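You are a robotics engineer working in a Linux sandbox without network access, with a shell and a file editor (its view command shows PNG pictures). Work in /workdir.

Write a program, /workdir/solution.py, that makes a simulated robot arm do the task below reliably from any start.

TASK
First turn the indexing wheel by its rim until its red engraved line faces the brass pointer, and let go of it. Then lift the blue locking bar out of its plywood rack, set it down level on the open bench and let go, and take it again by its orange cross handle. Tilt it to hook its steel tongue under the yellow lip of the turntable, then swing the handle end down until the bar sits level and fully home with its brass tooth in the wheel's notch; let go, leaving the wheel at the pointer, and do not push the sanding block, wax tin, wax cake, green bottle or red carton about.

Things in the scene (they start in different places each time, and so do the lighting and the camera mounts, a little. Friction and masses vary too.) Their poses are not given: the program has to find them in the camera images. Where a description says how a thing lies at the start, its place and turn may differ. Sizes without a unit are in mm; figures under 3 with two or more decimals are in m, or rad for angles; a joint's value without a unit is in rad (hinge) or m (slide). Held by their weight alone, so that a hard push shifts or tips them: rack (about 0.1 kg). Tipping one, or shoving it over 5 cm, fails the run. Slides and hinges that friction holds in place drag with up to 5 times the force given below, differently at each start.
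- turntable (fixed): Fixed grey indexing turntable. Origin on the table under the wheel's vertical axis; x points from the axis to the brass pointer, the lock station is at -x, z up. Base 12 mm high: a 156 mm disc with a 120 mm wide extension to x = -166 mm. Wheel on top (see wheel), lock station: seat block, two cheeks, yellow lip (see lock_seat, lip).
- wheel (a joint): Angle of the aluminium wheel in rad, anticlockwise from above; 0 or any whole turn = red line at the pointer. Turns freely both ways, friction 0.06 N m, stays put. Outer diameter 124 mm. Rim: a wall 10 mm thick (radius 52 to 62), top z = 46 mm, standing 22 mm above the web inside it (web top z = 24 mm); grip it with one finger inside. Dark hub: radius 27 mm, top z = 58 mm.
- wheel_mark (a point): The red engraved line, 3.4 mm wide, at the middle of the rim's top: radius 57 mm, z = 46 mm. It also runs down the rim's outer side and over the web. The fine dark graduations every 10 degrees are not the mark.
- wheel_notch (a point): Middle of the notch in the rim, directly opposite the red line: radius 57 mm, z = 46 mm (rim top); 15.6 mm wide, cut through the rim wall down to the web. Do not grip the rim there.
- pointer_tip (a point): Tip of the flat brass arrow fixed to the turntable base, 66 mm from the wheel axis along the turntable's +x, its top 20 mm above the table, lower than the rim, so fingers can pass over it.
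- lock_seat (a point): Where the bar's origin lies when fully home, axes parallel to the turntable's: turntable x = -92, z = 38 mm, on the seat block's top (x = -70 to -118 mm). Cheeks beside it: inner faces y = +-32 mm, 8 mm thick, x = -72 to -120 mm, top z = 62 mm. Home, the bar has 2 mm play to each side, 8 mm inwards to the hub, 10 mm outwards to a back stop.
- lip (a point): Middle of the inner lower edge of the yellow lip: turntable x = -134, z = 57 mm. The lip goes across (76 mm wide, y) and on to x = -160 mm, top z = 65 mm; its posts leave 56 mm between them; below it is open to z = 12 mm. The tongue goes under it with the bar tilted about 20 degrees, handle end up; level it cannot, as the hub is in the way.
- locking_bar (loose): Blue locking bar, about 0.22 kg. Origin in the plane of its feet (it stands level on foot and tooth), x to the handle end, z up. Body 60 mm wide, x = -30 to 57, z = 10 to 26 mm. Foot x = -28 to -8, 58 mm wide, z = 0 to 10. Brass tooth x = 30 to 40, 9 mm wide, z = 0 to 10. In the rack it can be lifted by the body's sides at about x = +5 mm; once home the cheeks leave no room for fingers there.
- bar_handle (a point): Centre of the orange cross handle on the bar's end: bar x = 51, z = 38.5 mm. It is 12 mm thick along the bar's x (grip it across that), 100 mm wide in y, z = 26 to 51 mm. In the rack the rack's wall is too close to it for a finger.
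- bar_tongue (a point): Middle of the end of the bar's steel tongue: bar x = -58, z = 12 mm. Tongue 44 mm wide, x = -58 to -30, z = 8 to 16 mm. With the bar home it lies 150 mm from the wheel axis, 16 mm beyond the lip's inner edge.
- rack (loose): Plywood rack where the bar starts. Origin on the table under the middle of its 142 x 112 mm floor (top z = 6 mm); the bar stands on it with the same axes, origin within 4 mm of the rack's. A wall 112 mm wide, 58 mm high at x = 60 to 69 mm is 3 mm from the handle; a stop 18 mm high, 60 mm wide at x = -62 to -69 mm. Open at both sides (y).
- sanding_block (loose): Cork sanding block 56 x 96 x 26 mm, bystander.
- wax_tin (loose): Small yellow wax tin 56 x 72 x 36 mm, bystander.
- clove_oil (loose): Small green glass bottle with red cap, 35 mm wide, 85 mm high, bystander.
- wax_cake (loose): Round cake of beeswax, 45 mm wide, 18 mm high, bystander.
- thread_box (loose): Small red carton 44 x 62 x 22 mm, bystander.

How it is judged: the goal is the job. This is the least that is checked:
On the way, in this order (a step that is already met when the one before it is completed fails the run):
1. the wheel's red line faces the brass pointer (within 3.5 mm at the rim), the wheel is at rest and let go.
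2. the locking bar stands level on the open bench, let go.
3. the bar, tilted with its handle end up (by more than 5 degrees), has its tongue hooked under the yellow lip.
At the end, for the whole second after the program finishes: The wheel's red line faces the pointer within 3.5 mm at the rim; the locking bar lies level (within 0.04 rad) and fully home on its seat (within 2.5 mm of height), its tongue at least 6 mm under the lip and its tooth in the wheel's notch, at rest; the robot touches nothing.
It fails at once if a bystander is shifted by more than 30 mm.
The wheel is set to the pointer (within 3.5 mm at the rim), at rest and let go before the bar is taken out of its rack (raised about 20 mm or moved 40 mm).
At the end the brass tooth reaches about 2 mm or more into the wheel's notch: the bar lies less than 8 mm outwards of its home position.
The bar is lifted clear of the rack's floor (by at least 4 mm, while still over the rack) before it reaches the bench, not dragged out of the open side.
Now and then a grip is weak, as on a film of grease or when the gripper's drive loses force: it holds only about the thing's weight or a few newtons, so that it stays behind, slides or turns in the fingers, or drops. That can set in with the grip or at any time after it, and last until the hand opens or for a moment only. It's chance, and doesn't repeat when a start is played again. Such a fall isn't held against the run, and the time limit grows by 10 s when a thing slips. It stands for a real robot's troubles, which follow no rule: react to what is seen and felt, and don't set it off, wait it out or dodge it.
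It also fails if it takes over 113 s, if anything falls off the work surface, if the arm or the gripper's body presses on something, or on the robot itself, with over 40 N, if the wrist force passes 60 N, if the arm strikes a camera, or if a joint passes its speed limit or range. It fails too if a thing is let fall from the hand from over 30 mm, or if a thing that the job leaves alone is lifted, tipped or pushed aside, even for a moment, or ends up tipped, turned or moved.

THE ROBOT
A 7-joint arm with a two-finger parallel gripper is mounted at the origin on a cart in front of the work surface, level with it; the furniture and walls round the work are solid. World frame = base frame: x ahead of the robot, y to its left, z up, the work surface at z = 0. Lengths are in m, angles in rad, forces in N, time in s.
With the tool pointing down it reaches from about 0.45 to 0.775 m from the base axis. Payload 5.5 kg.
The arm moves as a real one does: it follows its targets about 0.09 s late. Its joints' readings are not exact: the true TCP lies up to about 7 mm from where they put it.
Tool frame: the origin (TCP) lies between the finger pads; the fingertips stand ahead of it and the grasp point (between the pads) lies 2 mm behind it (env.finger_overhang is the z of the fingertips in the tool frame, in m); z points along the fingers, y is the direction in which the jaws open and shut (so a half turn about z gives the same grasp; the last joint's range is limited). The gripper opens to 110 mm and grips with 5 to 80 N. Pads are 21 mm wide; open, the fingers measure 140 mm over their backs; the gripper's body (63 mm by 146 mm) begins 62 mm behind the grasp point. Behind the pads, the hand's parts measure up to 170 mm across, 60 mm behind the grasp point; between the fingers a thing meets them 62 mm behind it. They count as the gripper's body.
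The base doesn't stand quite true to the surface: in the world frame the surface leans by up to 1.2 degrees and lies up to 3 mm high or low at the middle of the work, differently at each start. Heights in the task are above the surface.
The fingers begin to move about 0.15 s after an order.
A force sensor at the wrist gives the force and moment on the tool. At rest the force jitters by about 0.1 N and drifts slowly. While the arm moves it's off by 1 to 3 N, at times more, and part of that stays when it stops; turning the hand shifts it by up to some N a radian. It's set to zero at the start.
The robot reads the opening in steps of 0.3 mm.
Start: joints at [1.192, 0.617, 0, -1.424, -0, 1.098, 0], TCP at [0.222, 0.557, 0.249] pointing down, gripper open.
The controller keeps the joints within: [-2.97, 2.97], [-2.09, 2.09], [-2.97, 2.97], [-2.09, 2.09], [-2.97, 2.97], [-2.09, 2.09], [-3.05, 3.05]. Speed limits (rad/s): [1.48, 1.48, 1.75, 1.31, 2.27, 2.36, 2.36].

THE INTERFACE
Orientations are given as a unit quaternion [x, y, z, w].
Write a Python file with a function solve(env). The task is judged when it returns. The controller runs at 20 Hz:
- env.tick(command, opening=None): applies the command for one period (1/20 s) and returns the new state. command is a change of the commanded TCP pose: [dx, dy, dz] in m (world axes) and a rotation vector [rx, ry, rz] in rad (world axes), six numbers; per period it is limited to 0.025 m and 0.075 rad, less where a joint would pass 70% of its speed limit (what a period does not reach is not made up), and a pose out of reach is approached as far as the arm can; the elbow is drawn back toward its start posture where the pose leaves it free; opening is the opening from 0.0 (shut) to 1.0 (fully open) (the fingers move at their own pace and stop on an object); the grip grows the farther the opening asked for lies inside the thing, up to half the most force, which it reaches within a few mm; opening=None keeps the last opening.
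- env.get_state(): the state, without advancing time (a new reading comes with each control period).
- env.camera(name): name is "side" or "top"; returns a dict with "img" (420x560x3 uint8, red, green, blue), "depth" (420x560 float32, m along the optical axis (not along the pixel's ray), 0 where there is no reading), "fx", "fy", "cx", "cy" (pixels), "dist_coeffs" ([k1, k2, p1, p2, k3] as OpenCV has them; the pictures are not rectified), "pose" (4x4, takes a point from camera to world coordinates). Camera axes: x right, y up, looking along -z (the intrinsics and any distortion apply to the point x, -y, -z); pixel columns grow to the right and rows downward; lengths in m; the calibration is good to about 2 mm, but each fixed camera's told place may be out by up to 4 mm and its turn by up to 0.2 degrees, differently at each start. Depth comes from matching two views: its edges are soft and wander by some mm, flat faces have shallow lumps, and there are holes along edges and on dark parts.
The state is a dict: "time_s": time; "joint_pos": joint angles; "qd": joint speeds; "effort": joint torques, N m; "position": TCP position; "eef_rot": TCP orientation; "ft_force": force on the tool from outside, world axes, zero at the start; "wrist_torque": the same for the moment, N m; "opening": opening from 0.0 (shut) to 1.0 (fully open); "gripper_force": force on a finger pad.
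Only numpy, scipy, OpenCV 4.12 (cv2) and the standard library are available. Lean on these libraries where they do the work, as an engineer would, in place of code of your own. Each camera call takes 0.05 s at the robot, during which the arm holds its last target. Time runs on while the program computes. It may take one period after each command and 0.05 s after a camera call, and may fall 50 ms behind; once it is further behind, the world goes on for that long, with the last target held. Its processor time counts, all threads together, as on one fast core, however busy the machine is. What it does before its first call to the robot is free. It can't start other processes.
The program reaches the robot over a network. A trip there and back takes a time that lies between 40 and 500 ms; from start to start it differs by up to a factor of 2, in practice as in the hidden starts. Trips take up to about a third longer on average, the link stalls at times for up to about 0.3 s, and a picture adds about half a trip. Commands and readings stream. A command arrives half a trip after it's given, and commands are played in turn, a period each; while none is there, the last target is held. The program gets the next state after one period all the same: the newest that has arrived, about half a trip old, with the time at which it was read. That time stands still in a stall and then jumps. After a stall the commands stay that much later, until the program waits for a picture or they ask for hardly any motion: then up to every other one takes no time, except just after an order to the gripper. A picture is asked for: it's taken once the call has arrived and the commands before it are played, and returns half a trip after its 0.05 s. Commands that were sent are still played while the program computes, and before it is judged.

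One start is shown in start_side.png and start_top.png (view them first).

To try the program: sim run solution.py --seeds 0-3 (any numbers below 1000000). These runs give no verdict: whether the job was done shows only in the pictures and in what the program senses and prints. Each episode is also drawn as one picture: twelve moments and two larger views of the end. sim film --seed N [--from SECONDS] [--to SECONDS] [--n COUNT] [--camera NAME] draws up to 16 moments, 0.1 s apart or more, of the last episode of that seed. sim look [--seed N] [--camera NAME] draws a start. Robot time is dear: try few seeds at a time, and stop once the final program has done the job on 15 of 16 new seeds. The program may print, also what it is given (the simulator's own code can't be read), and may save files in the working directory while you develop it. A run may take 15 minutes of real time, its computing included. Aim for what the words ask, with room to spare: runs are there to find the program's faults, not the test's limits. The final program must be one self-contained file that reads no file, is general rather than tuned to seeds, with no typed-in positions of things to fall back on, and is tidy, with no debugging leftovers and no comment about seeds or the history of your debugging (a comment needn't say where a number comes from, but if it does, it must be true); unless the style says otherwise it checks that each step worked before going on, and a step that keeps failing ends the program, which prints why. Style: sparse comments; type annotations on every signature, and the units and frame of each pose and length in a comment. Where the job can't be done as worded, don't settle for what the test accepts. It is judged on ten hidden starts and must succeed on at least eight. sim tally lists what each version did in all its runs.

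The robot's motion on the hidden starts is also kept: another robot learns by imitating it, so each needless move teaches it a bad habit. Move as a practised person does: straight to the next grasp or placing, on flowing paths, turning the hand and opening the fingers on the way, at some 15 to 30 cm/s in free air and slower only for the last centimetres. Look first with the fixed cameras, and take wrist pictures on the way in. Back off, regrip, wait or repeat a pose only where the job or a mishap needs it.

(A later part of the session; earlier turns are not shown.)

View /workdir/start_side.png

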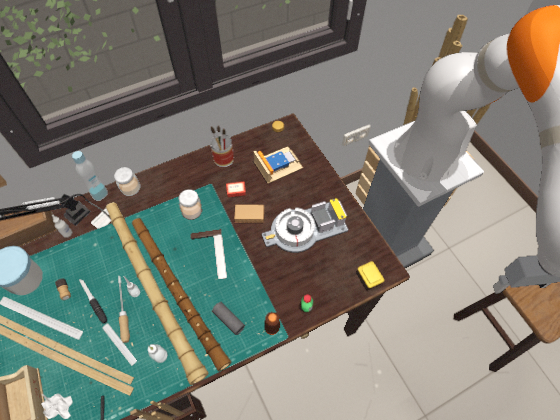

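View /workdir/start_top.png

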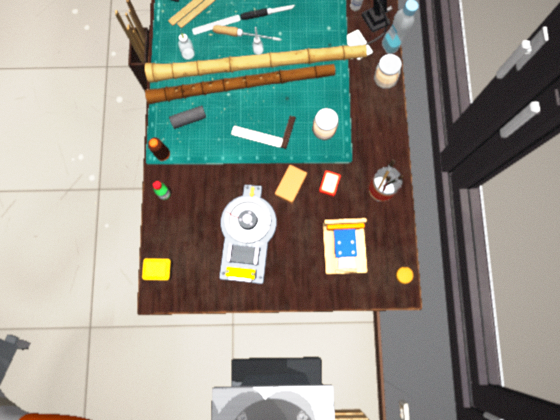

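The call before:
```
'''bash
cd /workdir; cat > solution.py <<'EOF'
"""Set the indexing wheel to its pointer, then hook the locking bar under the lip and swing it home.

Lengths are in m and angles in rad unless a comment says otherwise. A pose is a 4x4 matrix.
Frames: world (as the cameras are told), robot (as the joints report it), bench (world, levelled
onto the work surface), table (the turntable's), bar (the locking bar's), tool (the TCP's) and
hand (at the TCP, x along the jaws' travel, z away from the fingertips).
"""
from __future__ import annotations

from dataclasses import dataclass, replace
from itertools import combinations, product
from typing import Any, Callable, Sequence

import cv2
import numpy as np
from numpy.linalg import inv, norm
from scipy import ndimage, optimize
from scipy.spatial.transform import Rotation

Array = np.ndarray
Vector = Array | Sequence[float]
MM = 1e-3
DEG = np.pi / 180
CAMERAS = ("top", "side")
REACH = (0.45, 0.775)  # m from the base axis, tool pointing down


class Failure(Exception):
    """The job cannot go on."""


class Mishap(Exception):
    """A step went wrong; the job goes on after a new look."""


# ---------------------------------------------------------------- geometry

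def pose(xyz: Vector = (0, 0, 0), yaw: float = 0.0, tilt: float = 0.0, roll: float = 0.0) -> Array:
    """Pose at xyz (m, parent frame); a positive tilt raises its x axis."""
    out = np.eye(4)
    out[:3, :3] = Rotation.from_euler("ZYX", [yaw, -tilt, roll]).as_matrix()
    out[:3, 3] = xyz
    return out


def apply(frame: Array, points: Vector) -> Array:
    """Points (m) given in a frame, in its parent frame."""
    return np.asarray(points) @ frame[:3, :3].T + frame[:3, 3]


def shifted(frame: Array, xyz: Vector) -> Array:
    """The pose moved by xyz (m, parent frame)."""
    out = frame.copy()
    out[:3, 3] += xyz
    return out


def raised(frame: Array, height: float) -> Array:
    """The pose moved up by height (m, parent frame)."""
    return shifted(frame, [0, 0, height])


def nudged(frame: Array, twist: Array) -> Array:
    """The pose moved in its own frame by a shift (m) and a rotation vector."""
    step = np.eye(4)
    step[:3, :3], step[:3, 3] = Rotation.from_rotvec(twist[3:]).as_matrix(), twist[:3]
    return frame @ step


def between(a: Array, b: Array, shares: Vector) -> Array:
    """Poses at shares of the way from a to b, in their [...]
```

    points = points[np.abs(points[:, 2] - 0.1) < 0.13]
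    edges = [origin + CELL * (np.arange(n + 1) - 0.5) for origin, n in zip(GRID_ORIGIN, GRID_SHAPE)]
    total, count = (cv2.blur(np.histogram2d(points[:, 0], points[:, 1], edges, weights=w)[0], (3, 3))
                    for w in (points[:, 2], None))
    return np.where(count > 0.05, total / np.maximum(count, 0.05), np.nan).astype(np.float32)


def stamp(heights: Array, prisms: list[Prism], frame: Array) -> None:
    """Draw upright prisms into a height map (m); their pose is relative to its first cell."""
    for p in sorted(prisms, key=lambda p: p.high):
        outline = apply(frame, np.c_[p.outline, np.full(len(p.outline), p.high)])
        cv2.fillPoly(heights, [np.round(outline[:, 1::-1] / CELL * 16).astype(np.int32)], outline[0, 2], shift=4)


def spot_turntable(heights: Array) -> Array:
    """Rough pose of the turntable in the bench frame, from the height map (m)."""
    half = 46  # cells
    padded = np.pad(np.clip(np.nan_to_num(heights), 0, 0.07), half)
    best = (np.inf, np.eye(4))
    for yaw in np.arange(-180, 180, 6) * DEG:
        template = np.zeros((2 * half + 1, 2 * half + 1), np.float32)
        stamp(template, TURNTABLE, pose([half * CELL, half * CELL, 0], yaw))
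        template = cv2.blur(template, (3, 3))
        x, y, w, h = cv2.boundingRect((template > MM).astype(np.uint8))
        misfits = cv2.matchTemplate(padded, template[y:y + h, x:x + w], cv2.TM_SQDIFF) / (template ** 2).sum()
        misfit, _, (column, row), _ = cv2.minMaxLoc(misfits)
        if misfit < best[0]:
            best = misfit, pose([*(GRID_ORIGIN + CELL * np.array([row - y, column - x])), 0], yaw)
    if best[0] > 0.4:
        raise Failure("the turntable is not to be seen")
    return best[1]


def compare(model: Model, view: View, frame: Array, steps: Array) -> tuple[Array, Array]:
    """How the model, each face in the colour that suits it best, changes with small twists of its pose
    (in the view's frame), and how it differs from the picture; both weighted against outliers."""
    zoom = 4
    corner, size = view.window(apply(frame, model.points), 7)
    image = view.img[corner[1]:corner[1] + size[1], corner[0]:corner[0] + size[0]]
    seen, labels = np.unique(model.paint(view, frame, corner, size, zoom), return_inverse=True)
    pixel = np.arange(size.prod()).reshape(size[::-1]).repeat(zoom, 0).repeat(zoom, 1)
    cover = np.bincount(pixel.ravel() * len(seen) + labels.ravel(), minlength=size.prod() * len(seen)) / zoom ** 2
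    cover = np.atleast_3d(cv2.GaussianBlur(cover.reshape(*size[::-1], -1).astype(np.float32), (3, 3), 0.7))
    inside = (cover[..., 0] < 0.999) & ~view.behind_arm(corner, size)
    if inside.sum() < 150:
        return np.zeros((1, len(steps))), np.zeros(1)
    outside = ndimage.binary_erosion(cover[..., 0] > 0.999, np.ones((2, 2))).astype(np.float32)
    ground = cv2.GaussianBlur(image * outside[..., None], (13, 13), 2)[inside]
    ground /= cv2.GaussianBlur(outside, (13, 13), 2)[inside][:, None] + 1e-6
    shares, target = cover[inside][:, 1:], image[inside] - cover[inside][:, :1] * ground
    weight = np.ones((len(target), 1), np.float32)
    for _ in range(2):
        normal = shares.T @ (weight * shares) + 1e-3 * np.eye(len(seen) - 1)
        colours = np.clip(np.linalg.solve(normal, shares.T @ (weight * target)), 0, 280)
        error = target - shares @ colours
        weight = 1 / (1 + (error ** 2).mean(1, keepdims=True) / 30 ** 2)
    palette = np.tile(np.float32([0, 0, 0, 1]), (1, 256, 1))  # the last channel is the background's share
    palette[0, seen[1:]] = np.c_[colours, np.zeros(len(colours))]

    def render(twist: Array) -> Array:
        fine = cv2.LUT(cv2.merge([model.paint(view, nudged(frame, twist), corner, size, zoom)] * 4), palette)
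        soft = cv2.GaussianBlur(cv2.resize(fine, tuple(size), interpolation=cv2.INTER_AREA), (3, 3), 0.7)[inside]
        return soft[:, :3] + soft[:, 3:] * ground

    root = np.sqrt(weight)
    return np.stack([(root * (render(s) - render(-s)) / 2).ravel() for s in steps], 1), (root * error).ravel()


def fit_model(model: Model, views: list[View], frame: Array, axes: Sequence[int], rounds: int) -> Array:
    """Refine a pose, in the views' frame, until the model matches the pictures."""
    lever = np.abs(model.points).max()
    steps = np.diag([1, 1, 1, 1 / lever, 1 / lever, 1 / lever])[list(axes)] * 1.2 * MM
    for _ in range(rounds):
        slopes, errors = zip(*(compare(model, view, frame, steps) for view in views))
        change = np.linalg.lstsq(np.vstack(slopes), np.concatenate(errors), rcond=None)[0]
        frame = nudged(frame, 1.4 * np.clip(change, -3, 3) @ steps)
        if np.abs(change).max() < 0.08:
            break
    return frame


def read_wheel(views: list[View]) -> float | None:
    """Angle of the red line from the pointer, or None if no view (table frame) shows it."""
    step = 0.5 * DEG
    angles = np.arange(-np.pi, np.pi - step / 2, step)
    stations = np.array([[r, 24] for r in range(33, 50, 2)] + [[r, 46] for r in range(54, 61, 2)]) * MM  # radius, z
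    points = unit(angles) * stations[:, 0, None, None] + stations[:, 1, None, None] * [0, 0, 1]
    profile = np.zeros(len(angles))
    for view in views:
        if view.behind_arm(*view.window(points[-1])).mean() > 0.1:
            continue
        red, green, blue = np.moveaxis(view.sample(view.img, points), -1, 0)
        redness = red - (green + blue) / 2
        strip = np.clip(redness - np.median(redness), -10, 100).mean(0)
        profile += strip - ndimage.grey_opening(strip, 41, mode="wrap")  # keeps narrow things only
    near = ndimage.gaussian_filter1d(profile, 4, mode="wrap").argmax() + np.arange(-16, 17)
    weights = profile.take(near, mode="wrap")
    if weights.max() < 12:
        return None
    return wrap(angles[0] + step * np.average(near, weights=np.clip(weights - 0.25 * weights.max(), 0, None)))


def housing_edges(view: View, tool: Array) -> tuple[Array, Array]:
    """Points (m) on the gripper housing's edges that face the camera, and their directions; the view's frame."""
    facing = (apply(inv(tool), view.pose[:3, 3]) - HOUSING) * [[-1], [1]] > 0
    points, directions = [], []
    for along, i, j in product(range(3), range(2), range(2)):
        a, b = (along + 1) % 3, (along + 2) % 3
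        if facing[i, a] or facing[j, b]:
            line = np.zeros((48 if along == 1 else 24, 3))
            line[:, along] = np.linspace(HOUSING[0, along] + 4 * MM, HOUSING[1, along] - 4 * MM, len(line))
            line[:, a], line[:, b] = HOUSING[i, a], HOUSING[j, b]
            points.append(apply(tool, line))
            directions.append(np.tile(tool[:3, along], (len(line), 1)))
    return np.vstack(points), np.vstack(directions)


def locate_hand(view: View, tool: Array) -> Array | None:
    """Shift (m) from the reported tool pose to where the view shows the hand, all in the view's frame."""
    points, directions = housing_edges(view, tool)
    pixels = view.project(points)
    nearest = cv2.erode(np.where(view.depth > 0, view.depth, 9).astype(np.float32), np.ones((5, 5)))
    cover = view.lift(pixels, view.sample(nearest, points[None])[0])
    clear = apply(inv(tool), cover)[:, 2] > HOUSING[0, 2] - 25 * MM
    if clear.sum() < 40:
        return None
    tangents = (view.project(points + MM * directions) - pixels)[clear]
    across = 0.8 * tangents[:, ::-1] * [1, -1] / norm(tangents, axis=1, keepdims=True)
    image = np.log(cv2.GaussianBlur(view.img, (3, 3), 0.6) + 30)
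    offset = np.zeros(2)  # pixels
    for span, count in ((7, 29), (0.5, 11)):
        trials = offset + np.array(list(product(np.linspace(-span, span, count), repeat=2)))
        left, right = (cv2.remap(image, np.float32(pixels[clear] + trials[:, None] + side), None, cv2.INTER_CUBIC)
                       for side in (across, -across))
        offset = trials[np.sqrt(np.abs(left - right).mean(2) + 0.02).mean(1).argmax()]

    # The outline gives the line of sight to the hand; the housing's flat top gives the distance along it.
    middle = points[clear].mean(0)
    depth = apply(inv(view.pose), middle)[2]
    shift = view.lift(view.project(middle) + offset, depth)[0] - middle
    sight = middle - view.pose[:3, 3]
    cloud = view.cloud(points)[0]
    for band in (20 * MM, 12 * MM, 9 * MM):
        x, y, z = (apply(inv(tool), cloud - shift) - [0, 0, HOUSING[0, 2]]).T
        top = (np.abs(x) < 15 * MM) & (np.abs(np.abs(y) - 56 * MM) < 9 * MM) & (np.abs(z) < band)
        if top.sum() < 15:
            return None
        shift += sight * np.median(z[top]) / (sight @ tool[:3, 2])
    return shift


def distance_to(part: Prism, points: Array) -> Array:
    """Signed distance (m) of points from a box, in its thing's frame."""
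    gaps = np.maximum(np.r_[part.outline.min(0), part.low] - points, points - np.r_[part.outline.max(0), part.high])
    return norm(np.maximum(gaps, 0), axis=1) + np.minimum(gaps.max(1), 0)


def spot_bar(views: list[View], bounds: Array, postures: Sequence[tuple[float, float]]) -> Array:
    """Rough pose of the bar from its blue and orange points, trying each tilt and roll; all in the table frame."""
    points, colours = (np.vstack(part) for part in zip(*(view.cloud(bounds) for view in views)))
    red, green, blue = colours.T
    low = np.abs(points[:, 2] - 0.06) < 0.07
    body = points[low & (blue > 1.8 * red + 10) & (blue > 1.25 * green)]
    if len(body) < 40:
        raise Failure("the locking bar is not to be seen")
    crowd = (norm(body[::5, None] - body[::5], axis=2) < 45 * MM).sum(1)
    body = body[norm(body - body[::5][crowd.argmax()], axis=1) < 80 * MM]
    centre = np.median(body, 0)
    orange = (red > 110) & (blue < 0.3 * red) & (np.abs(green / (red + 1) - 0.57) < 0.2)
    handle = points[low & orange & (norm(points - centre, axis=1) < 85 * MM)]
    if len(handle) < 15:
        raise Failure("the locking bar's handle is not to be seen")
    heading = np.median(handle, 0) - centre
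    body, handle = body[::1 + len(body) // 250], handle[::1 + len(handle) // 150]

    def misfit(twist: Array, start: Array) -> Array:
        back = inv(nudged(start, twist))
        return np.r_[distance_to(BODY, apply(back, body)), distance_to(HANDLE, apply(back, handle)), 0.01 * twist[:3]]

    best = (np.inf, np.eye(4))
    for tilt, roll in postures:
        start = pose(centre, np.arctan2(heading[1], heading[0]), tilt, roll) @ pose([-8 * MM, 0, -26 * MM])
        fit = optimize.least_squares(misfit, np.zeros(6), args=(start,), loss="cauchy", f_scale=4 * MM,
                                     x_scale=[1, 1, 1, 20, 20, 20], max_nfev=20)
        if fit.cost < best[0]:
            best = fit.cost, nudged(start, fit.x)
    return best[1]


class Scene:
    """What the fixed cameras show at the start. Poses and points (m) are in the table frame."""

    def __init__(self, shots: dict[str, dict[str, Any]]) -> None:
        raw = {name: View.of(shot) for name, shot in shots.items()}
        planes = {name: fit_surface(view.cloud(GRID_CORNERS)[0]) for name, view in raw.items()}
        slope_x, slope_y, _ = np.mean(list(planes.values()), 0)
        bench = pose([*MIDDLE, 0], 0, slope_x, slope_y) @ pose([*-MIDDLE, 0])  # world frame
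        # Each camera's depth is scaled so that it puts the work surface at z = 0.
        self.scales = {name: view.pose[2, 3] / (view.pose[2, 3] - planes[name][2]) for name, view in raw.items()}
        level = {name: replace(view, pose=inv(bench) @ view.pose, depth=view.depth * self.scales[name])
                 for name, view in raw.items()}
        points, colours = level["top"].cloud(GRID_CORNERS)  # bench frame
        heights = height_map(points)
        rough, model = spot_turntable(heights), Model(TURNTABLE)
        found = {name: fit_model(model, [view], rough, PLANAR, 9) for name, view in level.items()}  # bench frame
        yaw = yaw_of(rough) + np.mean([wrap(yaw_of(frame) - yaw_of(rough)) for frame in found.values()])
        # Each camera is tied to the turntable as it sees it, which cancels its mounting error there.
        self.cameras = {name: inv(pose(found[name][:3, 3], yaw)) @ view.pose for name, view in level.items()}
        self.table = bench @ pose(np.mean([frame[:3, 3] for frame in found.values()], 0), yaw)  # world frame
        self.grid = pose([*-GRID_ORIGIN, 0]) @ pose(found["top"][:3, 3], yaw)  # the table relative to the first cell
        self.bounds = apply(inv(self.table), GRID_CORNERS)

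        views = [self.view(name, shot) for name, shot in shots.items()]
        self.wheel = read_wheel(views)
        rough = spot_bar(views, self.bounds, [(0, 0)])
        self.racked = fit_model(Model(BAR + RACK), views, pose([*rough[:2, 3], 6 * MM], yaw_of(rough)), PLANAR, 6)

        flat = np.abs(points[:, 2]) < 8 * MM
        bare = np.median(colours[flat & (norm(points[:, :2], axis=1) < REACH[1])], 0)
        marked = np.isfinite(height_map(points[flat & ((colours - bare).max(1) > 55)]))
        taken = ndimage.binary_opening(marked | ~(heights < 10 * MM), np.ones((2, 2)))
        heights = np.where(taken, 1.15 * np.nan_to_num(heights), 0).astype(np.float32)  # depth rounds tops off
        stamp(heights, [box(-80, 80, -64, 64, -6, -6)] + RACK, self.grid @ self.racked)
        stamp(heights, TURNTABLE, self.grid)
        self.heights = heights  # m, of everything but the bar
        self.room = ndimage.distance_transform_edt(np.pad(~taken & (heights < MM), 1))[1:-1, 1:-1] * CELL  # m
        self.headroom = ndimage.distance_transform_edt(heights < 78 * MM) * CELL  # m to the nearest tall thing

    def view(self, name: str, shot: dict[str, Any]) -> View:
        view = View.of(shot)
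        return replace(view, pose=self.cameras[name], depth=view.depth * self.scales[name])

    def cells(self, points: Array) -> tuple[Array, ...]:
        cells = np.round(apply(self.grid, points)[..., :2] / CELL).astype(int)
        return tuple(np.moveaxis(np.clip(cells, 0, GRID_SHAPE - 1), -1, 0))

    def obstacles(self, bar: Array | None) -> Array:
        """Height map (m) with the bar at a pose, or without it, everything widened by two cells."""
        heights = self.heights.copy()
        if bar is not None:
            points = apply(bar, BAR_SURFACE)
            np.maximum.at(heights, self.cells(points), points[:, 2])
        return ndimage.maximum_filter(heights, 5)

    def find_bar(self, views: list[View]) -> Array:
        """Pose of the bar, however it has come to lie."""
        postures = np.array([(0, 0), (50, 0), (-70, 0), (0, 70), (0, -70), (0, 180)]) * DEG
        bar = fit_model(Model([BODY, HANDLE]), views, spot_bar(views, self.bounds, postures), SPATIAL, 10)
        floor = float(np.median(self.heights[self.cells(apply(bar, BAR_UNDERSIDE))]))
        if lean_of(bar) < 4 * DEG and floor < 7 * MM and bar[2, 3] < floor + 4 * MM:
            return fit_model(Model(BAR), views, pose([*bar[:2, 3], floor], yaw_of(bar)), PLANAR, 5)
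        return bar

    def free_spot(self, start: Array, goal: Array) -> Array:
        """Bar pose on the open bench, with room for both grasps, little out of the way between two poses."""
        origins = apply(inv(self.grid), np.argwhere(self.room[::2, ::2] > 36 * MM) * 2 * CELL @ np.eye(2, 3))
        half = (-58, 0), (-58, 22), (-30, 30), (2, 55), (26, 55), (45, 50), (57, 50), (57, 30), (86, 10)  # mm, bar frame
        outline = np.array([[x, side * y, 0] for side in (-1, 1) for x, y in half]) * MM
        detour = norm(origins - start[:3, 3], axis=1) + norm(origins - goal[:3, 3], axis=1)
        best = (np.inf, start)
        for yaw in np.arange(-90, 91, 10) * DEG:
            turn = pose(yaw=yaw)
            room = self.room[self.cells(origins[:, None] + apply(turn, outline))].min(1)
            grasps = origins[:, None] + apply(turn, [BY_BODY.hand[:3, 3], BY_HANDLE.hand[:3, 3]])
            radius = norm(apply(self.table, grasps)[..., :2], axis=2)
            fits = (room > 11 * MM) & (self.headroom[self.cells(grasps)].min(1) > 0.1)
            fits &= (radius.min(1) > REACH[0]) & (radius.max(1) < REACH[1] - 0.04)
            turning = abs(wrap(yaw - yaw_of(start))) + abs(wrap(yaw - yaw_of(goal)))
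            cost = np.where(fits, detour + 0.1 * turning + 8 * np.maximum(36 * MM - room, 0), np.inf)
            if cost.size and cost.min() < best[0]:
                best = cost.min(), pose(origins[cost.argmin()], yaw)
        if best[0] == np.inf:
            raise Failure("there is no room on the bench for the bar")
        return best[1]


# ---------------------------------------------------------------- the arm

TOOL = pose(yaw=90 * DEG, roll=np.pi)  # the tool in the hand frame
PERIOD = 0.05  # s
STROKE = 110.45 * MM  # between the pads at opening 1
GRIP_STIFFNESS = 35e3  # N for each m that the opening is asked inside a thing
FIRM = 55.0  # N; more than the gripper gives, so that an empty grip shows in the opening
TRAVEL = 0.27  # m/s
TURN_RATE = 1.35  # rad/s
JOINT_RATES = 0.62 * np.array([1.48, 1.48, 1.31, 2.36, 2.36])  # rad/s, joints 1, 2, 4, 6 and 7
SHOULDER, UPPER_ARM, FOREARM, WRIST = 0.36, 0.42, 0.40, 0.273  # m: a height, two lengths, TCP to wrist


@dataclass
class Waypoint:
    hand: Array  # pose, table frame
    speed: float = TRAVEL  # m/s on the way to it
    gap: float | None = None  # m, the opening to ask for on the way to it
    lead: float = np.inf  # m that the commands may run ahead of the readings


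def posture(hands: Array) -> Array:
    """Joints 1, 2, 4, 6 and 7, roughly and up to sign and offset, along hand poses in the robot frame."""
    x, y, z = (hands[:, :3, 3] + WRIST * hands[:, :3, 2] - [0, 0, SHOULDER]).T
    span = np.sqrt(x * x + y * y + z * z)
    elbow = np.arccos(np.clip((span ** 2 - UPPER_ARM ** 2 - FOREARM ** 2) / (2 * UPPER_ARM * FOREARM), -1, 1))
    shoulder = np.arccos(z / span) - elbow / 2
    base = np.arctan2(y, x)
    return np.c_[base, shoulder, elbow, shoulder + elbow, base - np.unwrap(np.arctan2(hands[:, 1, 0], hands[:, 0, 0]))]


class Arm:
    """Streams hand poses and reads the robot's state, both in the table frame (m, N, N m)."""

    def __init__(self, env: Any, table: Array) -> None:
        self.env = env
        self.table = table  # robot frame
        self.state = env.get_state()
        self.command = self.table @ self.measured  # hand pose, robot frame
        self.gap = STROKE  # m, the opening asked for

    @property
    def measured(self) -> Array:
        tool = np.eye(4)
        tool[:3, :3], tool[:3, 3] = Rotation.from_quat(self.state["eef_rot"]).as_matrix(), self.state["position"]
        return inv(self.table) @ tool @ inv(TOOL)

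    @property
    def target(self) -> Array:
        return inv(self.table) @ self.command

    @property
    def force(self) -> Array:
        return self.state["ft_force"] @ self.table[:3, :3]

    @property
    def torque(self) -> Array:
        return self.state["wrist_torque"] @ self.table[:3, :3]

    @property
    def width(self) -> float:
        return self.state["opening"] * STROKE

    @property
    def lag(self) -> float:
        """How far (m) the last reading is behind the last command, a turn counting as at 50 mm radius."""
        distance, angle = apart(self.measured, self.target)
        return distance + 0.05 * angle

    def step(self, hand: Array | None = None) -> None:
        goal = self.command if hand is None else self.table @ hand
        turn = Rotation.from_matrix(goal[:3, :3] @ self.command[:3, :3].T).as_rotvec()
        self.state = self.env.tick(np.r_[goal[:3, 3] - self.command[:3, 3], turn], self.gap / STROKE)
        self.command = goal

    def wait(self, seconds: float, until: Callable[[], bool] = bool) -> bool:
        for _ in range(round(seconds / PERIOD)):
            if until():
                return True
            self.step()
        return until()

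    def settle(self) -> None:
        """Let the arm arrive in free air; if the controller cut a move short, go on from where it is."""
        if not self.wait(1.5, lambda: self.lag < 0.7 * MM):
            self.command = self.table @ self.measured

    def reaches(self, hand: Array) -> bool:
        return 0.4 < posture((self.table @ hand)[None])[0, 2] < 2.03

    def links(self, hand: Array) -> Array:
        """Points along the arm with its hand at a pose."""
        base, shoulder = posture((self.table @ hand)[None])[0, :2]
        elbow = UPPER_ARM * np.sin(shoulder) * unit(base) + [0, 0, SHOULDER + UPPER_ARM * np.cos(shoulder)]
        joints = [*apply(inv(self.table), [[0, 0, SHOULDER], elbow]), apply(hand, [0, 0, WRIST]), hand[:3, 3]]
        return np.vstack([np.linspace(a, b, 8) for a, b in zip(joints, joints[1:])])

    def nearer_grasp(self, hand: Array, then: float = 0.0) -> Array:
        """The hand pose or its half turn: the nearer one that leaves the last joint room for a further turn."""
        def cost(option: Array) -> float:
            path = np.concatenate([[self.measured], between(self.target, option, np.linspace(0, 1, 5))])
            last = posture(self.table @ path)[:, 4]
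            end = self.state["joint_pos"][6] + last[-1] - last[0]
            return apart(self.target, option)[1] + 20 * max(abs(end) - 2.6, abs(end - then) - 2.6, 0)

        return min((hand, hand @ pose(yaw=np.pi)), key=cost)

    def plan(self, waypoints: list[Waypoint]) -> tuple[Array, Array]:
        """One hand pose a period, corners and changes of speed blended, and the waypoint that each heads for."""
        pieces = 4
        poses = [self.target[None]]
        for waypoint in waypoints:
            poses.append(between(poses[-1][-1], waypoint.hand, np.arange(1, pieces + 1) / pieces))
        poses = np.concatenate(poses)
        turns = Rotation.from_matrix(poses[:, :3, :3])
        spans = np.max([norm(np.diff(poses[:, :3, 3], axis=0), axis=1) / np.repeat([w.speed for w in waypoints], pieces),
                        (turns[1:] * turns[:-1].inv()).magnitude() / TURN_RATE,
                        (np.abs(np.diff(posture(self.table @ poses), axis=0)) / JOINT_RATES).max(1)], 0)
        times = np.r_[0, np.cumsum(spans + 1e-6)]
        quats = turns.as_quat()
        quats[1:] *= np.cumprod(np.sign((quats[1:] * quats[:-1]).sum(1)))[:, None]
        window = np.hanning(11)[1:-1] / np.hanning(11).sum()
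        ticks = np.arange(2 - len(window), times[-1] / PERIOD + len(window)) * PERIOD
        track = np.array([np.convolve(np.interp(ticks, times, column), window, "valid")
                          for column in np.c_[poses[:, :3, 3], quats].T]).T
        out = np.tile(np.eye(4), (len(track), 1, 1))
        out[:, :3, 3], out[:, :3, :3] = track[:, :3], Rotation.from_quat(track[:, 3:]).as_matrix()
        return out, np.searchsorted(times[pieces:-1:pieces], np.convolve(ticks, window, "valid"))

    def move(self, waypoints: list[Waypoint], stop: Callable[[], bool] = bool) -> bool:
        """Follow the waypoints. False if stop ended the move."""
        hands, heading = self.plan(waypoints)
        progress, passed, brake = -1.0, 0, 1.0
        for _ in range(4 * len(hands) + 40):
            index = min(int(progress + 1), len(hands) - 1)
            for waypoint in waypoints[passed:heading[index] + 1]:
                self.gap = self.gap if waypoint.gap is None else waypoint.gap
            passed = heading[index]
            if brake < 1 or stop():
                brake -= 0.25 if waypoints[passed].speed == TRAVEL else 1
            if brake <= 0 or progress == len(hands) - 1:
                return brake == 1
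            progress = min(progress + brake * np.clip(3 * (1 - self.lag / waypoints[passed].lead), 0, 1), len(hands) - 1)
            index = int(np.clip(progress, 0, len(hands) - 2))
            self.step(between(hands[index], hands[index + 1], [max(progress - index, 0)])[0])
        return False


# ---------------------------------------------------------------- the job

@dataclass
class Grasp:
    hand: Array  # pose, bar frame
    width: float  # m, of the part gripped
    gap: float  # m, the opening with which to approach and leave
    light: float  # N, a grip that still holds but lets the bar yield when it meets the bench

    def opening(self, force: float) -> float:
        """The opening (m) to ask for to grip with a force (N)."""
        return self.width - force / GRIP_STIFFNESS


BY_BODY = Grasp(pose([13 * MM, 0, 23 * MM], 90 * DEG), 60 * MM, 78 * MM, 7.0)
BY_HANDLE = Grasp(pose([51 * MM, 0, 45 * MM]), 12 * MM, 32 * MM, 16.0)
RIM_RADIUS = 56.65 * MM  # of the TCP with flat pads on both sides of the rim
RIM_WIDTH = 10.5 * MM  # between those pads
RIM_GAP = 23 * MM  # the opening that puts the inner finger between hub and rim
RIM_HEIGHT = 45 * MM  # of the TCP, table frame
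WHEEL_TOLERANCE = 1.8 * DEG
HEEL = np.array([-28 * MM, 0, 0])  # bar frame: the foot's outer edge
HOME = pose([-93 * MM, 0, 38 * MM])  # bar pose, table frame: on the seat, in the middle of its play
ENTRY = -93 * MM  # table x of the heel when the tilted bar's tongue just passes the lip on its way down
ATTEMPTS = 5


def in_station(bar: Array) -> bool:
    """Whether the bar (pose, table frame) lies along the seat between the cheeks."""
    x, y, z = apply(bar, HEEL)
    return -135 * MM < x < -72 * MM and abs(y) < 5 * MM and z < HOME[2, 3] + 7 * MM and bar[1, 1] > np.cos(8 * DEG)


def is_home(bar: Array) -> bool:
    """Whether the bar (pose, table frame) is home, as far as the cameras can tell."""
    handle = BY_HANDLE.hand[:3, 3]
    miss = np.abs(apply(bar, handle) - apply(HOME, handle))
    return in_station(bar) and lean_of(bar) < 5 * DEG and miss[0] < 6 * MM and miss[2] < 5 * MM


class Job:
    """Poses and points (m) are in the table frame."""

    def __init__(self, env: Any) -> None:
        self.env = env
        self.scene = Scene({name: env.camera(name) for name in CAMERAS})
        if self.scene.wheel is None:
            raise Failure("the wheel's red line is not to be seen")
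        self.arm = Arm(env, self.scene.table)
        self.wheel = self.scene.wheel
        self.bar = self.scene.racked  # where the bar was last seen, held or put
        self.spot = self.scene.free_spot(self.bar, HOME)
        self.held: Grasp | None = None
        self.unloaded = np.zeros(3)  # N, the wrist force just before the last grasp
        self.hand_seen = False
        self.sideways = 0.0  # m, table y of the middle between the cheeks as felt
        self.tilt = next((tilt for tilt in np.arange(18, 12, -1) * DEG
                          if self.arm.reaches(self.on_heel(ENTRY, 0, tilt) @ BY_HANDLE.hand)), 12 * DEG)

    def run(self) -> None:
        self.set_wheel(BY_BODY)
        grasp, benched = BY_BODY, False
        for _ in range(ATTEMPTS):
            try:
                if benched and in_station(self.bar) and abs(self.wheel) < WHEEL_TOLERANCE:
                    self.take(BY_HANDLE, careful=True)
                    self.carry(self.way_out())
                else:
                    self.take(grasp, careful=True)
                    self.set_down()
                    benched = True
                    if grasp.width != BY_BODY.width:  # only a grip on its sides tells exactly where the bar stands
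                        raise Mishap("the bar is back on the bench")
                    if abs(self.wheel) >= WHEEL_TOLERANCE:
                        self.set_wheel(BY_HANDLE)
                    self.take(BY_HANDLE, careful=False)
                    self.bring_over_seat()
                self.lock()
            except Mishap as mishap:
                print(f"Looking again: {mishap}.")
                self.put_back()
            self.survey()
            if is_home(self.bar) and abs(self.wheel) < 1.5 * WHEEL_TOLERANCE:
                print("The bar is home and the wheel is at the pointer.")
                return
            grasp = self.choose_grasp()
        raise Failure(f"the bar is not home after {ATTEMPTS} attempts")

    # ---- looking and travelling

    def look(self, *names: str) -> list[View]:
        self.arm.wait(0.1)
        views = [self.scene.view(name, self.env.camera(name)) for name in names]
        self.arm.step()
        self.arm.settle()
        return views

    def hand_underside(self, gap: float) -> Array:
        """Points (m, hand frame) on the fingertips and under the housing, at an opening (m)."""
        tip, face = -self.env.finger_overhang / MM, gap / 2 / MM
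        return skin([box(face, face + 15, -11, 11, tip, 0), box(-face - 15, -face, -11, 11, tip, 0),
                     box(-73, 73, -25, 25, 62, 136)], "low")

    def route(self, start: Array, goal: Array, gap: float | None = None) -> list[Waypoint]:
        """A taut arc between two hand poses over whatever stands between, changing the opening (m) on the way."""
        points = np.vstack([self.hand_underside(g) for g in np.linspace(self.arm.gap, gap or self.arm.gap, 3)])
        if self.held:
            points = np.vstack([points, apply(inv(self.held.hand), BAR_UNDERSIDE)])
        heights = self.scene.obstacles(None if self.held else self.bar)
        hands = between(start, goal, np.linspace(0, 1, 21))
        swept = np.stack([apply(hand, points) for hand in hands])
        needed = np.maximum((heights[self.scene.cells(swept)] + 14 * MM - swept[..., 2]).max(1), 0)
        lifts = needed.copy()
        for i, j in combinations(range(len(hands)), 2):
            lifts[i:j + 1] = np.maximum(lifts[i:j + 1], np.linspace(needed[i], needed[j], j - i + 1))
        path = [Waypoint(raised(hand, lift)) for hand, lift in zip(hands, lifts)] + [Waypoint(goal)]
        path[1].gap = gap
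        return path

    def transit(self, goal: Array, gap: float | None = None) -> list[Waypoint]:
        """The empty hand's way to a pose: out along the fingers, then over everything."""
        here = self.arm.target
        if apart(here, goal)[0] < 3 * MM:
            return [Waypoint(goal, gap=gap)]
        if here[2, 3] > 0.15:
            return self.route(here, goal, gap)
        out = here @ pose([0, 0, 22 * MM])
        return [Waypoint(out, 0.18)] + self.route(out, goal, gap)

    def stand_clear(self, points: Array) -> None:
        """Move the hand, no farther than needed, out of both cameras' sight of the points."""
        arm = self.arm
        eyes = np.array([camera[:3, 3] for camera in self.scene.cameras.values()])
        lines = np.linspace(eyes[:, None], points[None], 40).reshape(-1, 3)
        here = arm.table @ arm.target
        bearing = np.arctan2(here[1, 3], here[0, 3])
        best = (np.inf, here)
        for radius, turn in product((0.48, 0.54, 0.6), np.arange(-1.2, 1.3, 0.05)):
            place = apply(inv(arm.table), radius * unit(bearing + turn))
            hand = pose([*place[:2], 0.14], yaw_of(arm.target) + turn)
            blocked = max(0.13 - norm(lines[:, None] - arm.links(hand), axis=2).min(), 0)
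            cost = apart(hand, arm.target)[0] + 20 * blocked
            if cost < best[0] and self.scene.headroom[self.scene.cells(place)] > 0.11 and bearing + turn > -0.6:
                best = cost, hand
        arm.move(self.transit(best[1]))

    def survey(self) -> None:
        """Look where the bar lies and, if it is near enough to have knocked the wheel, how that stands."""
        points = [apply(self.bar, [0, 0, 26 * MM])]
        near = norm(self.bar[:2, 3]) < 0.17
        self.stand_clear(np.array(points + [[30 * MM, 0, 40 * MM]] * int(near)))
        views = self.look(*CAMERAS)
        self.bar = self.scene.find_bar(views)
        if near and (wheel := read_wheel(views)) is not None:
            self.wheel = wheel

    # ---- the wheel

    def set_wheel(self, next_grasp: Grasp) -> None:
        """Turn the wheel to the pointer, and check it from above the next grasp."""
        for _ in range(ATTEMPTS):
            self.turn_wheel()
            self.hover(next_grasp)
            views = self.look("side")
            wheel = read_wheel(views)
            if wheel is None or abs(wheel) > WHEEL_TOLERANCE / 1.5:
                wheel = read_wheel(views + self.look("top"))
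            if wheel is None:
                self.stand_clear(np.zeros((1, 3)))
                wheel = read_wheel(self.look(*CAMERAS))
            if wheel is None:
                raise Failure("the wheel's red line is not to be seen")
            self.wheel = wheel
            if abs(wheel) < WHEEL_TOLERANCE:
                return
            print(f"Turning again: the wheel is {wheel / DEG:.1f} degrees off.")
        raise Failure("the wheel does not come to the pointer")

    def choose_rim_point(self) -> float:
        """Angle at which to take the rim for a single stroke, clear of the notch and the lock station."""
        starts = np.arange(-120, 121, 5) * DEG
        fits = (np.abs(starts - self.wheel) < 121 * DEG) & (np.abs(wrap(starts - self.wheel - np.pi)) > 35 * DEG)
        eye = self.scene.cameras["side"][:3, 3]
        end_on = np.abs(np.cos(starts - np.arctan2(eye[1], eye[0])))  # the camera should see the hand's long side
        lateral = np.abs(np.sin(starts - self.wheel / 4))  # the stroke should feel the axis across the seat
        travel = norm(RIM_RADIUS * unit(starts) - self.arm.target[:3, 3], axis=1)
        cost = 5 * np.maximum(end_on - 0.72, 0) + 0.3 * end_on - lateral + 4 * travel
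        return float(starts[np.where(fits, cost, np.inf).argmin()])

    def see_hand(self) -> None:
        """Tie the robot's readings to the turntable by a picture of the hand just above it."""
        for _ in range(3):
            shift = locate_hand(self.look("side")[0], self.arm.target @ TOOL)
            if shift is not None and norm(shift) < 22 * MM:
                self.arm.table = self.arm.table @ pose(-shift)
                self.hand_seen = True
                return
        raise Failure("the hand is not to be seen")

    def turn_wheel(self) -> None:
        """Take the rim, turn the wheel back by its angle and let go, feeling for its axis on the way."""
        arm = self.arm
        start = self.choose_rim_point()
        grasp = arm.nearer_grasp(pose(RIM_RADIUS * unit(start) + [0, 0, RIM_HEIGHT], start), -self.wheel)
        hover = shifted(grasp, 4 * MM * unit(start) + [0, 0, 46 * MM])  # outwards until the tips are past the hub
        arm.move(self.transit(hover, RIM_GAP))
        if not self.hand_seen:
            self.see_hand()
        arm.settle()
        rest = arm.force
        arm.move([Waypoint(raised(hover, -22 * MM), 0.12), Waypoint(raised(grasp, 15 * MM), 0.05), Waypoint(grasp, 0.06)])

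        # Each reading with a pad on the rim tells where the axis lies along the jaws; least squares joins them.
        information, evidence = np.eye(2) / (2 * MM) ** 2, np.zeros(2)
        axis, read_at = np.zeros(3), -1.0

        def follow(turn: float) -> None:
            nonlocal information, evidence, read_at
            hand, load = arm.measured, arm.force - rest
            outward = hand[:2, 0] * np.sign(hand[:2, 0] @ hand[:2, 3])
            push = load[:2] @ outward
            slack = max(arm.width - RIM_WIDTH, 0) / 2
            if arm.state["time_s"] > read_at and (abs(push) > 4 or slack < 0.3 * MM):
                offset = outward @ hand[:2, 3] - RIM_RADIUS + np.sign(push) * slack + push / 50e3
                information = information + np.outer(outward, outward) / (0.5 * MM) ** 2
                evidence = evidence + outward * offset / (0.5 * MM) ** 2
                axis[2] += 0.4 * (hand[2, 3] + load[2] / 150e3 - RIM_HEIGHT - axis[2])
            read_at = arm.state["time_s"]
            axis[:2] += np.clip(np.linalg.solve(information, evidence) - axis[:2], -0.5 * MM, 0.5 * MM)
            arm.step(pose(axis, turn) @ grasp)

        def close(gap: float, shut: float) -> bool:
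            arm.gap = gap
            for _ in range(30):
                follow(0)
                if arm.width < shut and abs(arm.force - rest).max() < 12:
                    return True
            return False

        if close(RIM_WIDTH + 4 * MM, RIM_GAP - 3 * MM) and close(RIM_WIDTH - 1.5 * MM, RIM_WIDTH + MM):
            count = round((0.5 + abs(self.wheel) / 0.95) / PERIOD)
            rates = np.minimum(np.minimum(np.arange(1, count + 1), np.arange(count, 0, -1)), 10)
            for share in np.cumsum(rates) / rates.sum():
                beside = axis @ unit(start + 90 * DEG) / RIM_RADIUS
                follow(-share * (self.wheel + beside + np.sign(self.wheel) * 0.3 * DEG))
        arm.gap = RIM_GAP - 3 * MM
        arm.wait(0.25)
        arm.table = arm.table @ pose([*axis[:2], 0])

    # ---- the bar

    def on_heel(self, x: float, height: float, tilt: float) -> Array:
        """Bar pose between the cheeks with its heel at x, a height above the seat (both m)."""
        return pose([x, self.sideways, HOME[2, 3] + height], tilt=tilt) @ pose(-HEEL)

    def hover(self, grasp: Grasp) -> None:
        self.arm.move(self.transit(self.arm.nearer_grasp(self.bar @ grasp.hand) @ pose([0, 0, 45 * MM]), grasp.gap))

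    def choose_grasp(self) -> Grasp:
        """The most upright grasp with room for the fingers on the bar as it lies, by its sides if possible."""
        heights = self.scene.obstacles(None)
        options = []
        for angle in np.arange(-45, 46, 15) * DEG:
            for offset in np.array([0, -10, 10, -20]) * MM:
                side = pose([offset, 0, -4 * MM]) @ BY_BODY.hand @ pose(roll=angle) @ pose([0, 0, 4 * MM])
                options.append((0.3 * abs(angle) + 10 * abs(offset), replace(BY_BODY, hand=side)))
            for offset in np.array([0, -15, 15, -30, 30]) * MM:
                cross = pose([0, offset, 6 * MM * abs(np.sin(angle)) + MM]) @ BY_HANDLE.hand @ pose(roll=angle)
                options.append((0.6 + 0.3 * abs(angle) + 10 * abs(offset), replace(BY_HANDLE, hand=cross)))
        for _, grasp in sorted(options, key=lambda option: option[0] + lean_of(self.bar @ option[1].hand)):
            hand = self.bar @ grasp.hand
            points = apply(hand, self.hand_underside(grasp.gap) + np.linspace(0, [0, 0, 45 * MM], 6)[:, None])
            clear = (points[..., 2] - heights[self.scene.cells(points)]).min() > 5 * MM
            if clear and lean_of(hand) < 52 * DEG and self.arm.reaches(hand) and self.arm.reaches(self.spot @ grasp.hand):
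                return grasp
        raise Failure("the bar lies so that the hand cannot take it")

    def take(self, grasp: Grasp, careful: bool) -> None:
        arm = self.arm
        hand = arm.nearer_grasp(self.bar @ grasp.hand)
        if careful:
            self.hover(grasp)
            arm.settle()
            path = []
        else:
            path = self.transit(hand @ pose([0, 0, 26 * MM]), grasp.gap)
        arm.move(path + [Waypoint(hand @ pose([0, 0, 10 * MM]), 0.14), Waypoint(hand, 0.06)])
        arm.gap = grasp.opening(FIRM)
        for _ in range(30):
            if arm.width > grasp.gap - 2 * MM:
                self.unloaded = arm.force
            if arm.width < grasp.width + MM and (arm.state["gripper_force"] > 15 or arm.width < grasp.width - MM):
                break
            arm.step()
        if abs(arm.width - grasp.width) > MM or arm.state["gripper_force"] < 15:
            self.let_go(grasp)
            raise Mishap("the fingers did not close firmly on the bar")
        self.held = replace(grasp, hand=inv(self.bar) @ hand)

    def let_go(self, grasp: Grasp) -> None:
        self.held = None
        self.arm.gap = grasp.gap
        self.arm.wait(0.2)

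    def check_grip(self) -> bool:
        """Whether the bar is still between the fingers, keeping track of where it is."""
        if self.arm.width < self.held.width - MM:
            return False
        self.bar = self.arm.measured @ inv(self.held.hand)
        return True

    def carry(self, path: list[Waypoint], touched: Callable[[], bool] = bool, limit: float = 25.0) -> bool:
        """Move with the bar in hand. False if touched ended the move; the wrist may feel up to limit (N)."""
        def stop() -> bool:
            return not self.check_grip() or norm(self.arm.force - self.unloaded) > limit or touched()

        done = self.arm.move(path, stop)
        if not self.check_grip():
            self.let_go(self.held)
            raise Mishap("the bar slipped out of the fingers")
        if not done and not touched():
            raise Mishap("the bar met something")
        return done

    def way_out(self) -> list[Waypoint]:
        """The first part of a lift: out from under the lip, away from the rack's wall, or straight up."""
        grasp = self.held.hand
        bar = self.arm.target @ inv(grasp)
        if in_station(bar):
            x, _, z = apply(bar, HEEL)
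            height = max(z - HOME[2, 3], 0)
            tilted = self.on_heel(x, height + MM, max(lean_of(bar), 11 * DEG))
            return [Waypoint(tilted @ grasp, 0.04), Waypoint(self.on_heel(ENTRY, height + 4 * MM, self.tilt) @ grasp, 0.04)]
        path = [Waypoint(raised(bar, 10 * MM) @ grasp, 0.08)]
        distance, angle = apart(bar, self.scene.racked)
        if distance < 8 * MM and angle < 8 * DEG:
            path.append(Waypoint(bar @ pose([-18 * MM, 0, 25 * MM]) @ grasp, 0.16))
        return path

    def set_down(self) -> None:
        """Carry the bar to its spot, lower it with a light grip until the bench bears it, and let go."""
        arm, grasp = self.arm, self.held
        down = self.spot @ grasp.hand
        path = self.way_out()
        path += self.route(path[-1].hand, raised(down, 20 * MM))
        easing = next(i for i, waypoint in enumerate(path) if apart(waypoint.hand, down)[0] < 45 * MM)
        path[max(easing, len(path) - 6)].gap = grasp.opening(grasp.light)
        path += [Waypoint(raised(down, 5 * MM), 0.06), Waypoint(raised(down, -2.5 * MM), 0.022)]

        def bearing(force: float) -> bool:
            return arm.force[2] - self.unloaded[2] > force

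        def landed() -> bool:
            height = apart(arm.measured, down)[0]
            return height < 45 * MM and arm.gap > grasp.opening(FIRM) and bearing(3 if height < 6 * MM else 7)

        self.carry(path, landed)
        arm.wait(1.0, lambda: landed() or arm.lag < 0.3 * MM)
        if not bearing(-0.8):
            self.carry([Waypoint(raised(down, -7 * MM), 0.008, lead=2 * MM)], lambda: bearing(-0.8))
        felt = bearing(-0.8) and arm.state["gripper_force"] > 2 and apart(arm.measured, down)[0] < 7.5 * MM
        self.let_go(grasp)
        if not felt:
            raise Mishap("the bar did not stand on the bench as expected")
        self.bar = self.spot

    def put_back(self) -> None:
        """After a mishap, bring a bar that is still in the hand back to the bench."""
        for _ in range(2):
            if self.held:
                self.arm.gap = self.held.opening(FIRM)
                try:
                    self.arm.move([Waypoint(raised(self.arm.measured, MM), 0.03)])
                    self.arm.wait(0.4)
                    self.set_down()
                except Mishap as mishap:
                    print(f"While putting the bar back: {mishap}.")
        if self.held:
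            raise Failure("the bar is stuck")

    def bring_over_seat(self) -> None:
        """Lift the bar, tilting it on the way, to just above the cheeks."""
        grasp = self.held.hand
        path = self.way_out()
        path += self.route(path[-1].hand, self.on_heel(ENTRY, 42 * MM, self.tilt) @ grasp)
        self.carry(path + [Waypoint(self.on_heel(ENTRY, 29 * MM, self.tilt) @ grasp, 0.05, self.held.opening(25))])

    def lock(self) -> None:
        """Lower the tilted bar until its heel is on the seat, slide the tongue under the lip, swing down, let go."""
        arm, grasp = self.arm, self.held

        def heel_height() -> float:
            return apply(arm.measured @ inv(grasp.hand), HEEL)[2] - HOME[2, 3]

        def waypoint(x: float, height: float, tilt: float, speed: float, lead: float) -> Waypoint:
            return Waypoint(self.on_heel(x, height, tilt) @ grasp.hand, speed, lead=lead)

        start = apply(arm.target @ inv(grasp.hand), HEEL)[2] - HOME[2, 3]
        free, contact = (arm.force, arm.torque), None

        def touched() -> bool:
            nonlocal free, contact
            if contact is None and heel_height() > start - MM:
                free = arm.force, arm.torque
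            elif contact is None and arm.force[2] - free[0][2] > 2.5:
                contact = heel_height()
            return contact is not None

        arm.gap = grasp.opening(25)
        self.carry([waypoint(ENTRY, min(start, 4 * MM), self.tilt, 0.016, 8 * MM),
                    waypoint(ENTRY, -7 * MM, self.tilt, 0.007, 3 * MM)], touched)
        if contact is None:
            raise Mishap("the bar did not meet the seat")
        if contact > 6 * MM:
            arm.wait(0.3)
            load = arm.force - free[0]
            lever = (arm.torque[0] - free[1][0] - 0.22 * load[1]) / max(load[2], 2.0)  # m, table y of the contact
            if contact > 11 * MM and abs(lever) > 12 * MM:
                self.sideways -= np.sign(lever) * 2.2 * MM
            raise Mishap("the bar was stopped above the seat")

        home = apply(HOME, HEEL)[0]
        path = [waypoint(ENTRY - 3 * MM, contact + MM, self.tilt, 0.03, np.inf),
                waypoint(home + 8 * MM, contact + MM, 0.8 * self.tilt, 0.035, 16 * MM),
                waypoint(home, contact + MM, 0.55 * self.tilt, 0.03, 16 * MM),
                waypoint(home, contact + 0.2 * MM, 0, 0.022, 16 * MM)]
        path[1].gap = grasp.opening(grasp.light)
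        self.carry(path)
        self.let_go(grasp)
        self.bar = HOME


def solve(env: Any) -> None:
    try:
        Job(env).run()
    except Failure as reason:
        print(f"Stopped: {reason}.")
EOF
python3 - <<'EOF'
s=open('/workdir/dev/t3.py').read()
s=s.replace("S.free_spot(S.rack)","S.free_spot(S.rack,HOME)").replace("spot_bar(vs,S.bounds)","S.find_bar(vs)").replace("S.rack","S.racked")
s=s.replace(",[e(inv(S.racked)@fit_model(Model(BAR+RACK),[v],S.racked,PLANAR,6))[[0,1,3]] for v in vs]",",e(S.table)[[0,1,3]],e(spot)[[0,1,3]],time.process_time()-t2")
s+='''
from util import loadall
L=loadall('data/r15695_1f5d.pkl'); C=[l for l in L if l[0]=='c']; S=Scene({l[1]:l[2] for l in C[:2]}); vs=[S.view(l[1],l[2]) for l in C[-2:]]
b=S.find_bar(vs); print(e(spot_bar(vs,S.bounds,[(0,0)])),e(b),apply(b,HEEL)/MM,in_station(b),is_home(b),read_wheel(vs)/DEG)
'''
open('/workdir/dev/t3.py','w').write(s)
EOF
export OMP_NUM_THREADS=1 OPENBLAS_NUM_THREADS=1; python3 dev/t3.py
```

```text
0 67.32398229015824 [ 0.52  0.35  0.   -0.03  0.    0.  ] [607.64  82.27   2.81] [-119.64 -171.27    0.  ] 0.5512667759999998 0.826189487 0.04271665200000019
1 89.28147862387571 [ 0.37  3.51  0.   -0.16  0.    0.  ] [586.6  181.51  15.34] [-143.34 -275.84    0.  ] 0.5661792440000002 1.067018123 0.04448111399999988
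2 119.19176759554696 [ 0.27 -0.85  0.    0.16  0.    0.  ] [580.3  112.16 -13.8 ] [ -75.06 -172.54   10.  ] 0.49500943599999925 1.0268023230000005 0.044763690999999994
3 141.24174496012813 [ 1.14  2.05  0.   -0.06  0.    0.  ] [618.63 175.55 -16.64] [ -82.86 -189.57   10.  ] 0.5829145129999995 0.839806201 0.04117274900000023
4 119.69868660668361 [ 0.65  3.34  0.   -0.39  0.    0.  ] [537.47  74.03 -14.46] [  68.09 -357.57    0.  ] 0.5325937930000002 1.024408739 0.05663203399999972
5 63.300696299028814 [ 2.64  3.82 -1.77  0.52 -2.83  3.72] [527.02 145.39  -7.36] [  -9.11 -292.6     0.  ] 0.4613673689999995 0.9057960640000005 0.0552413559999998
[-83.93  -1.43  35.91   3.28   1.69  -2.29] [-83.75  -0.85  35.86  -0.21  -0.06  -1.32] [-111.75   -0.75   35.84] True False 0.008333036707975632
```

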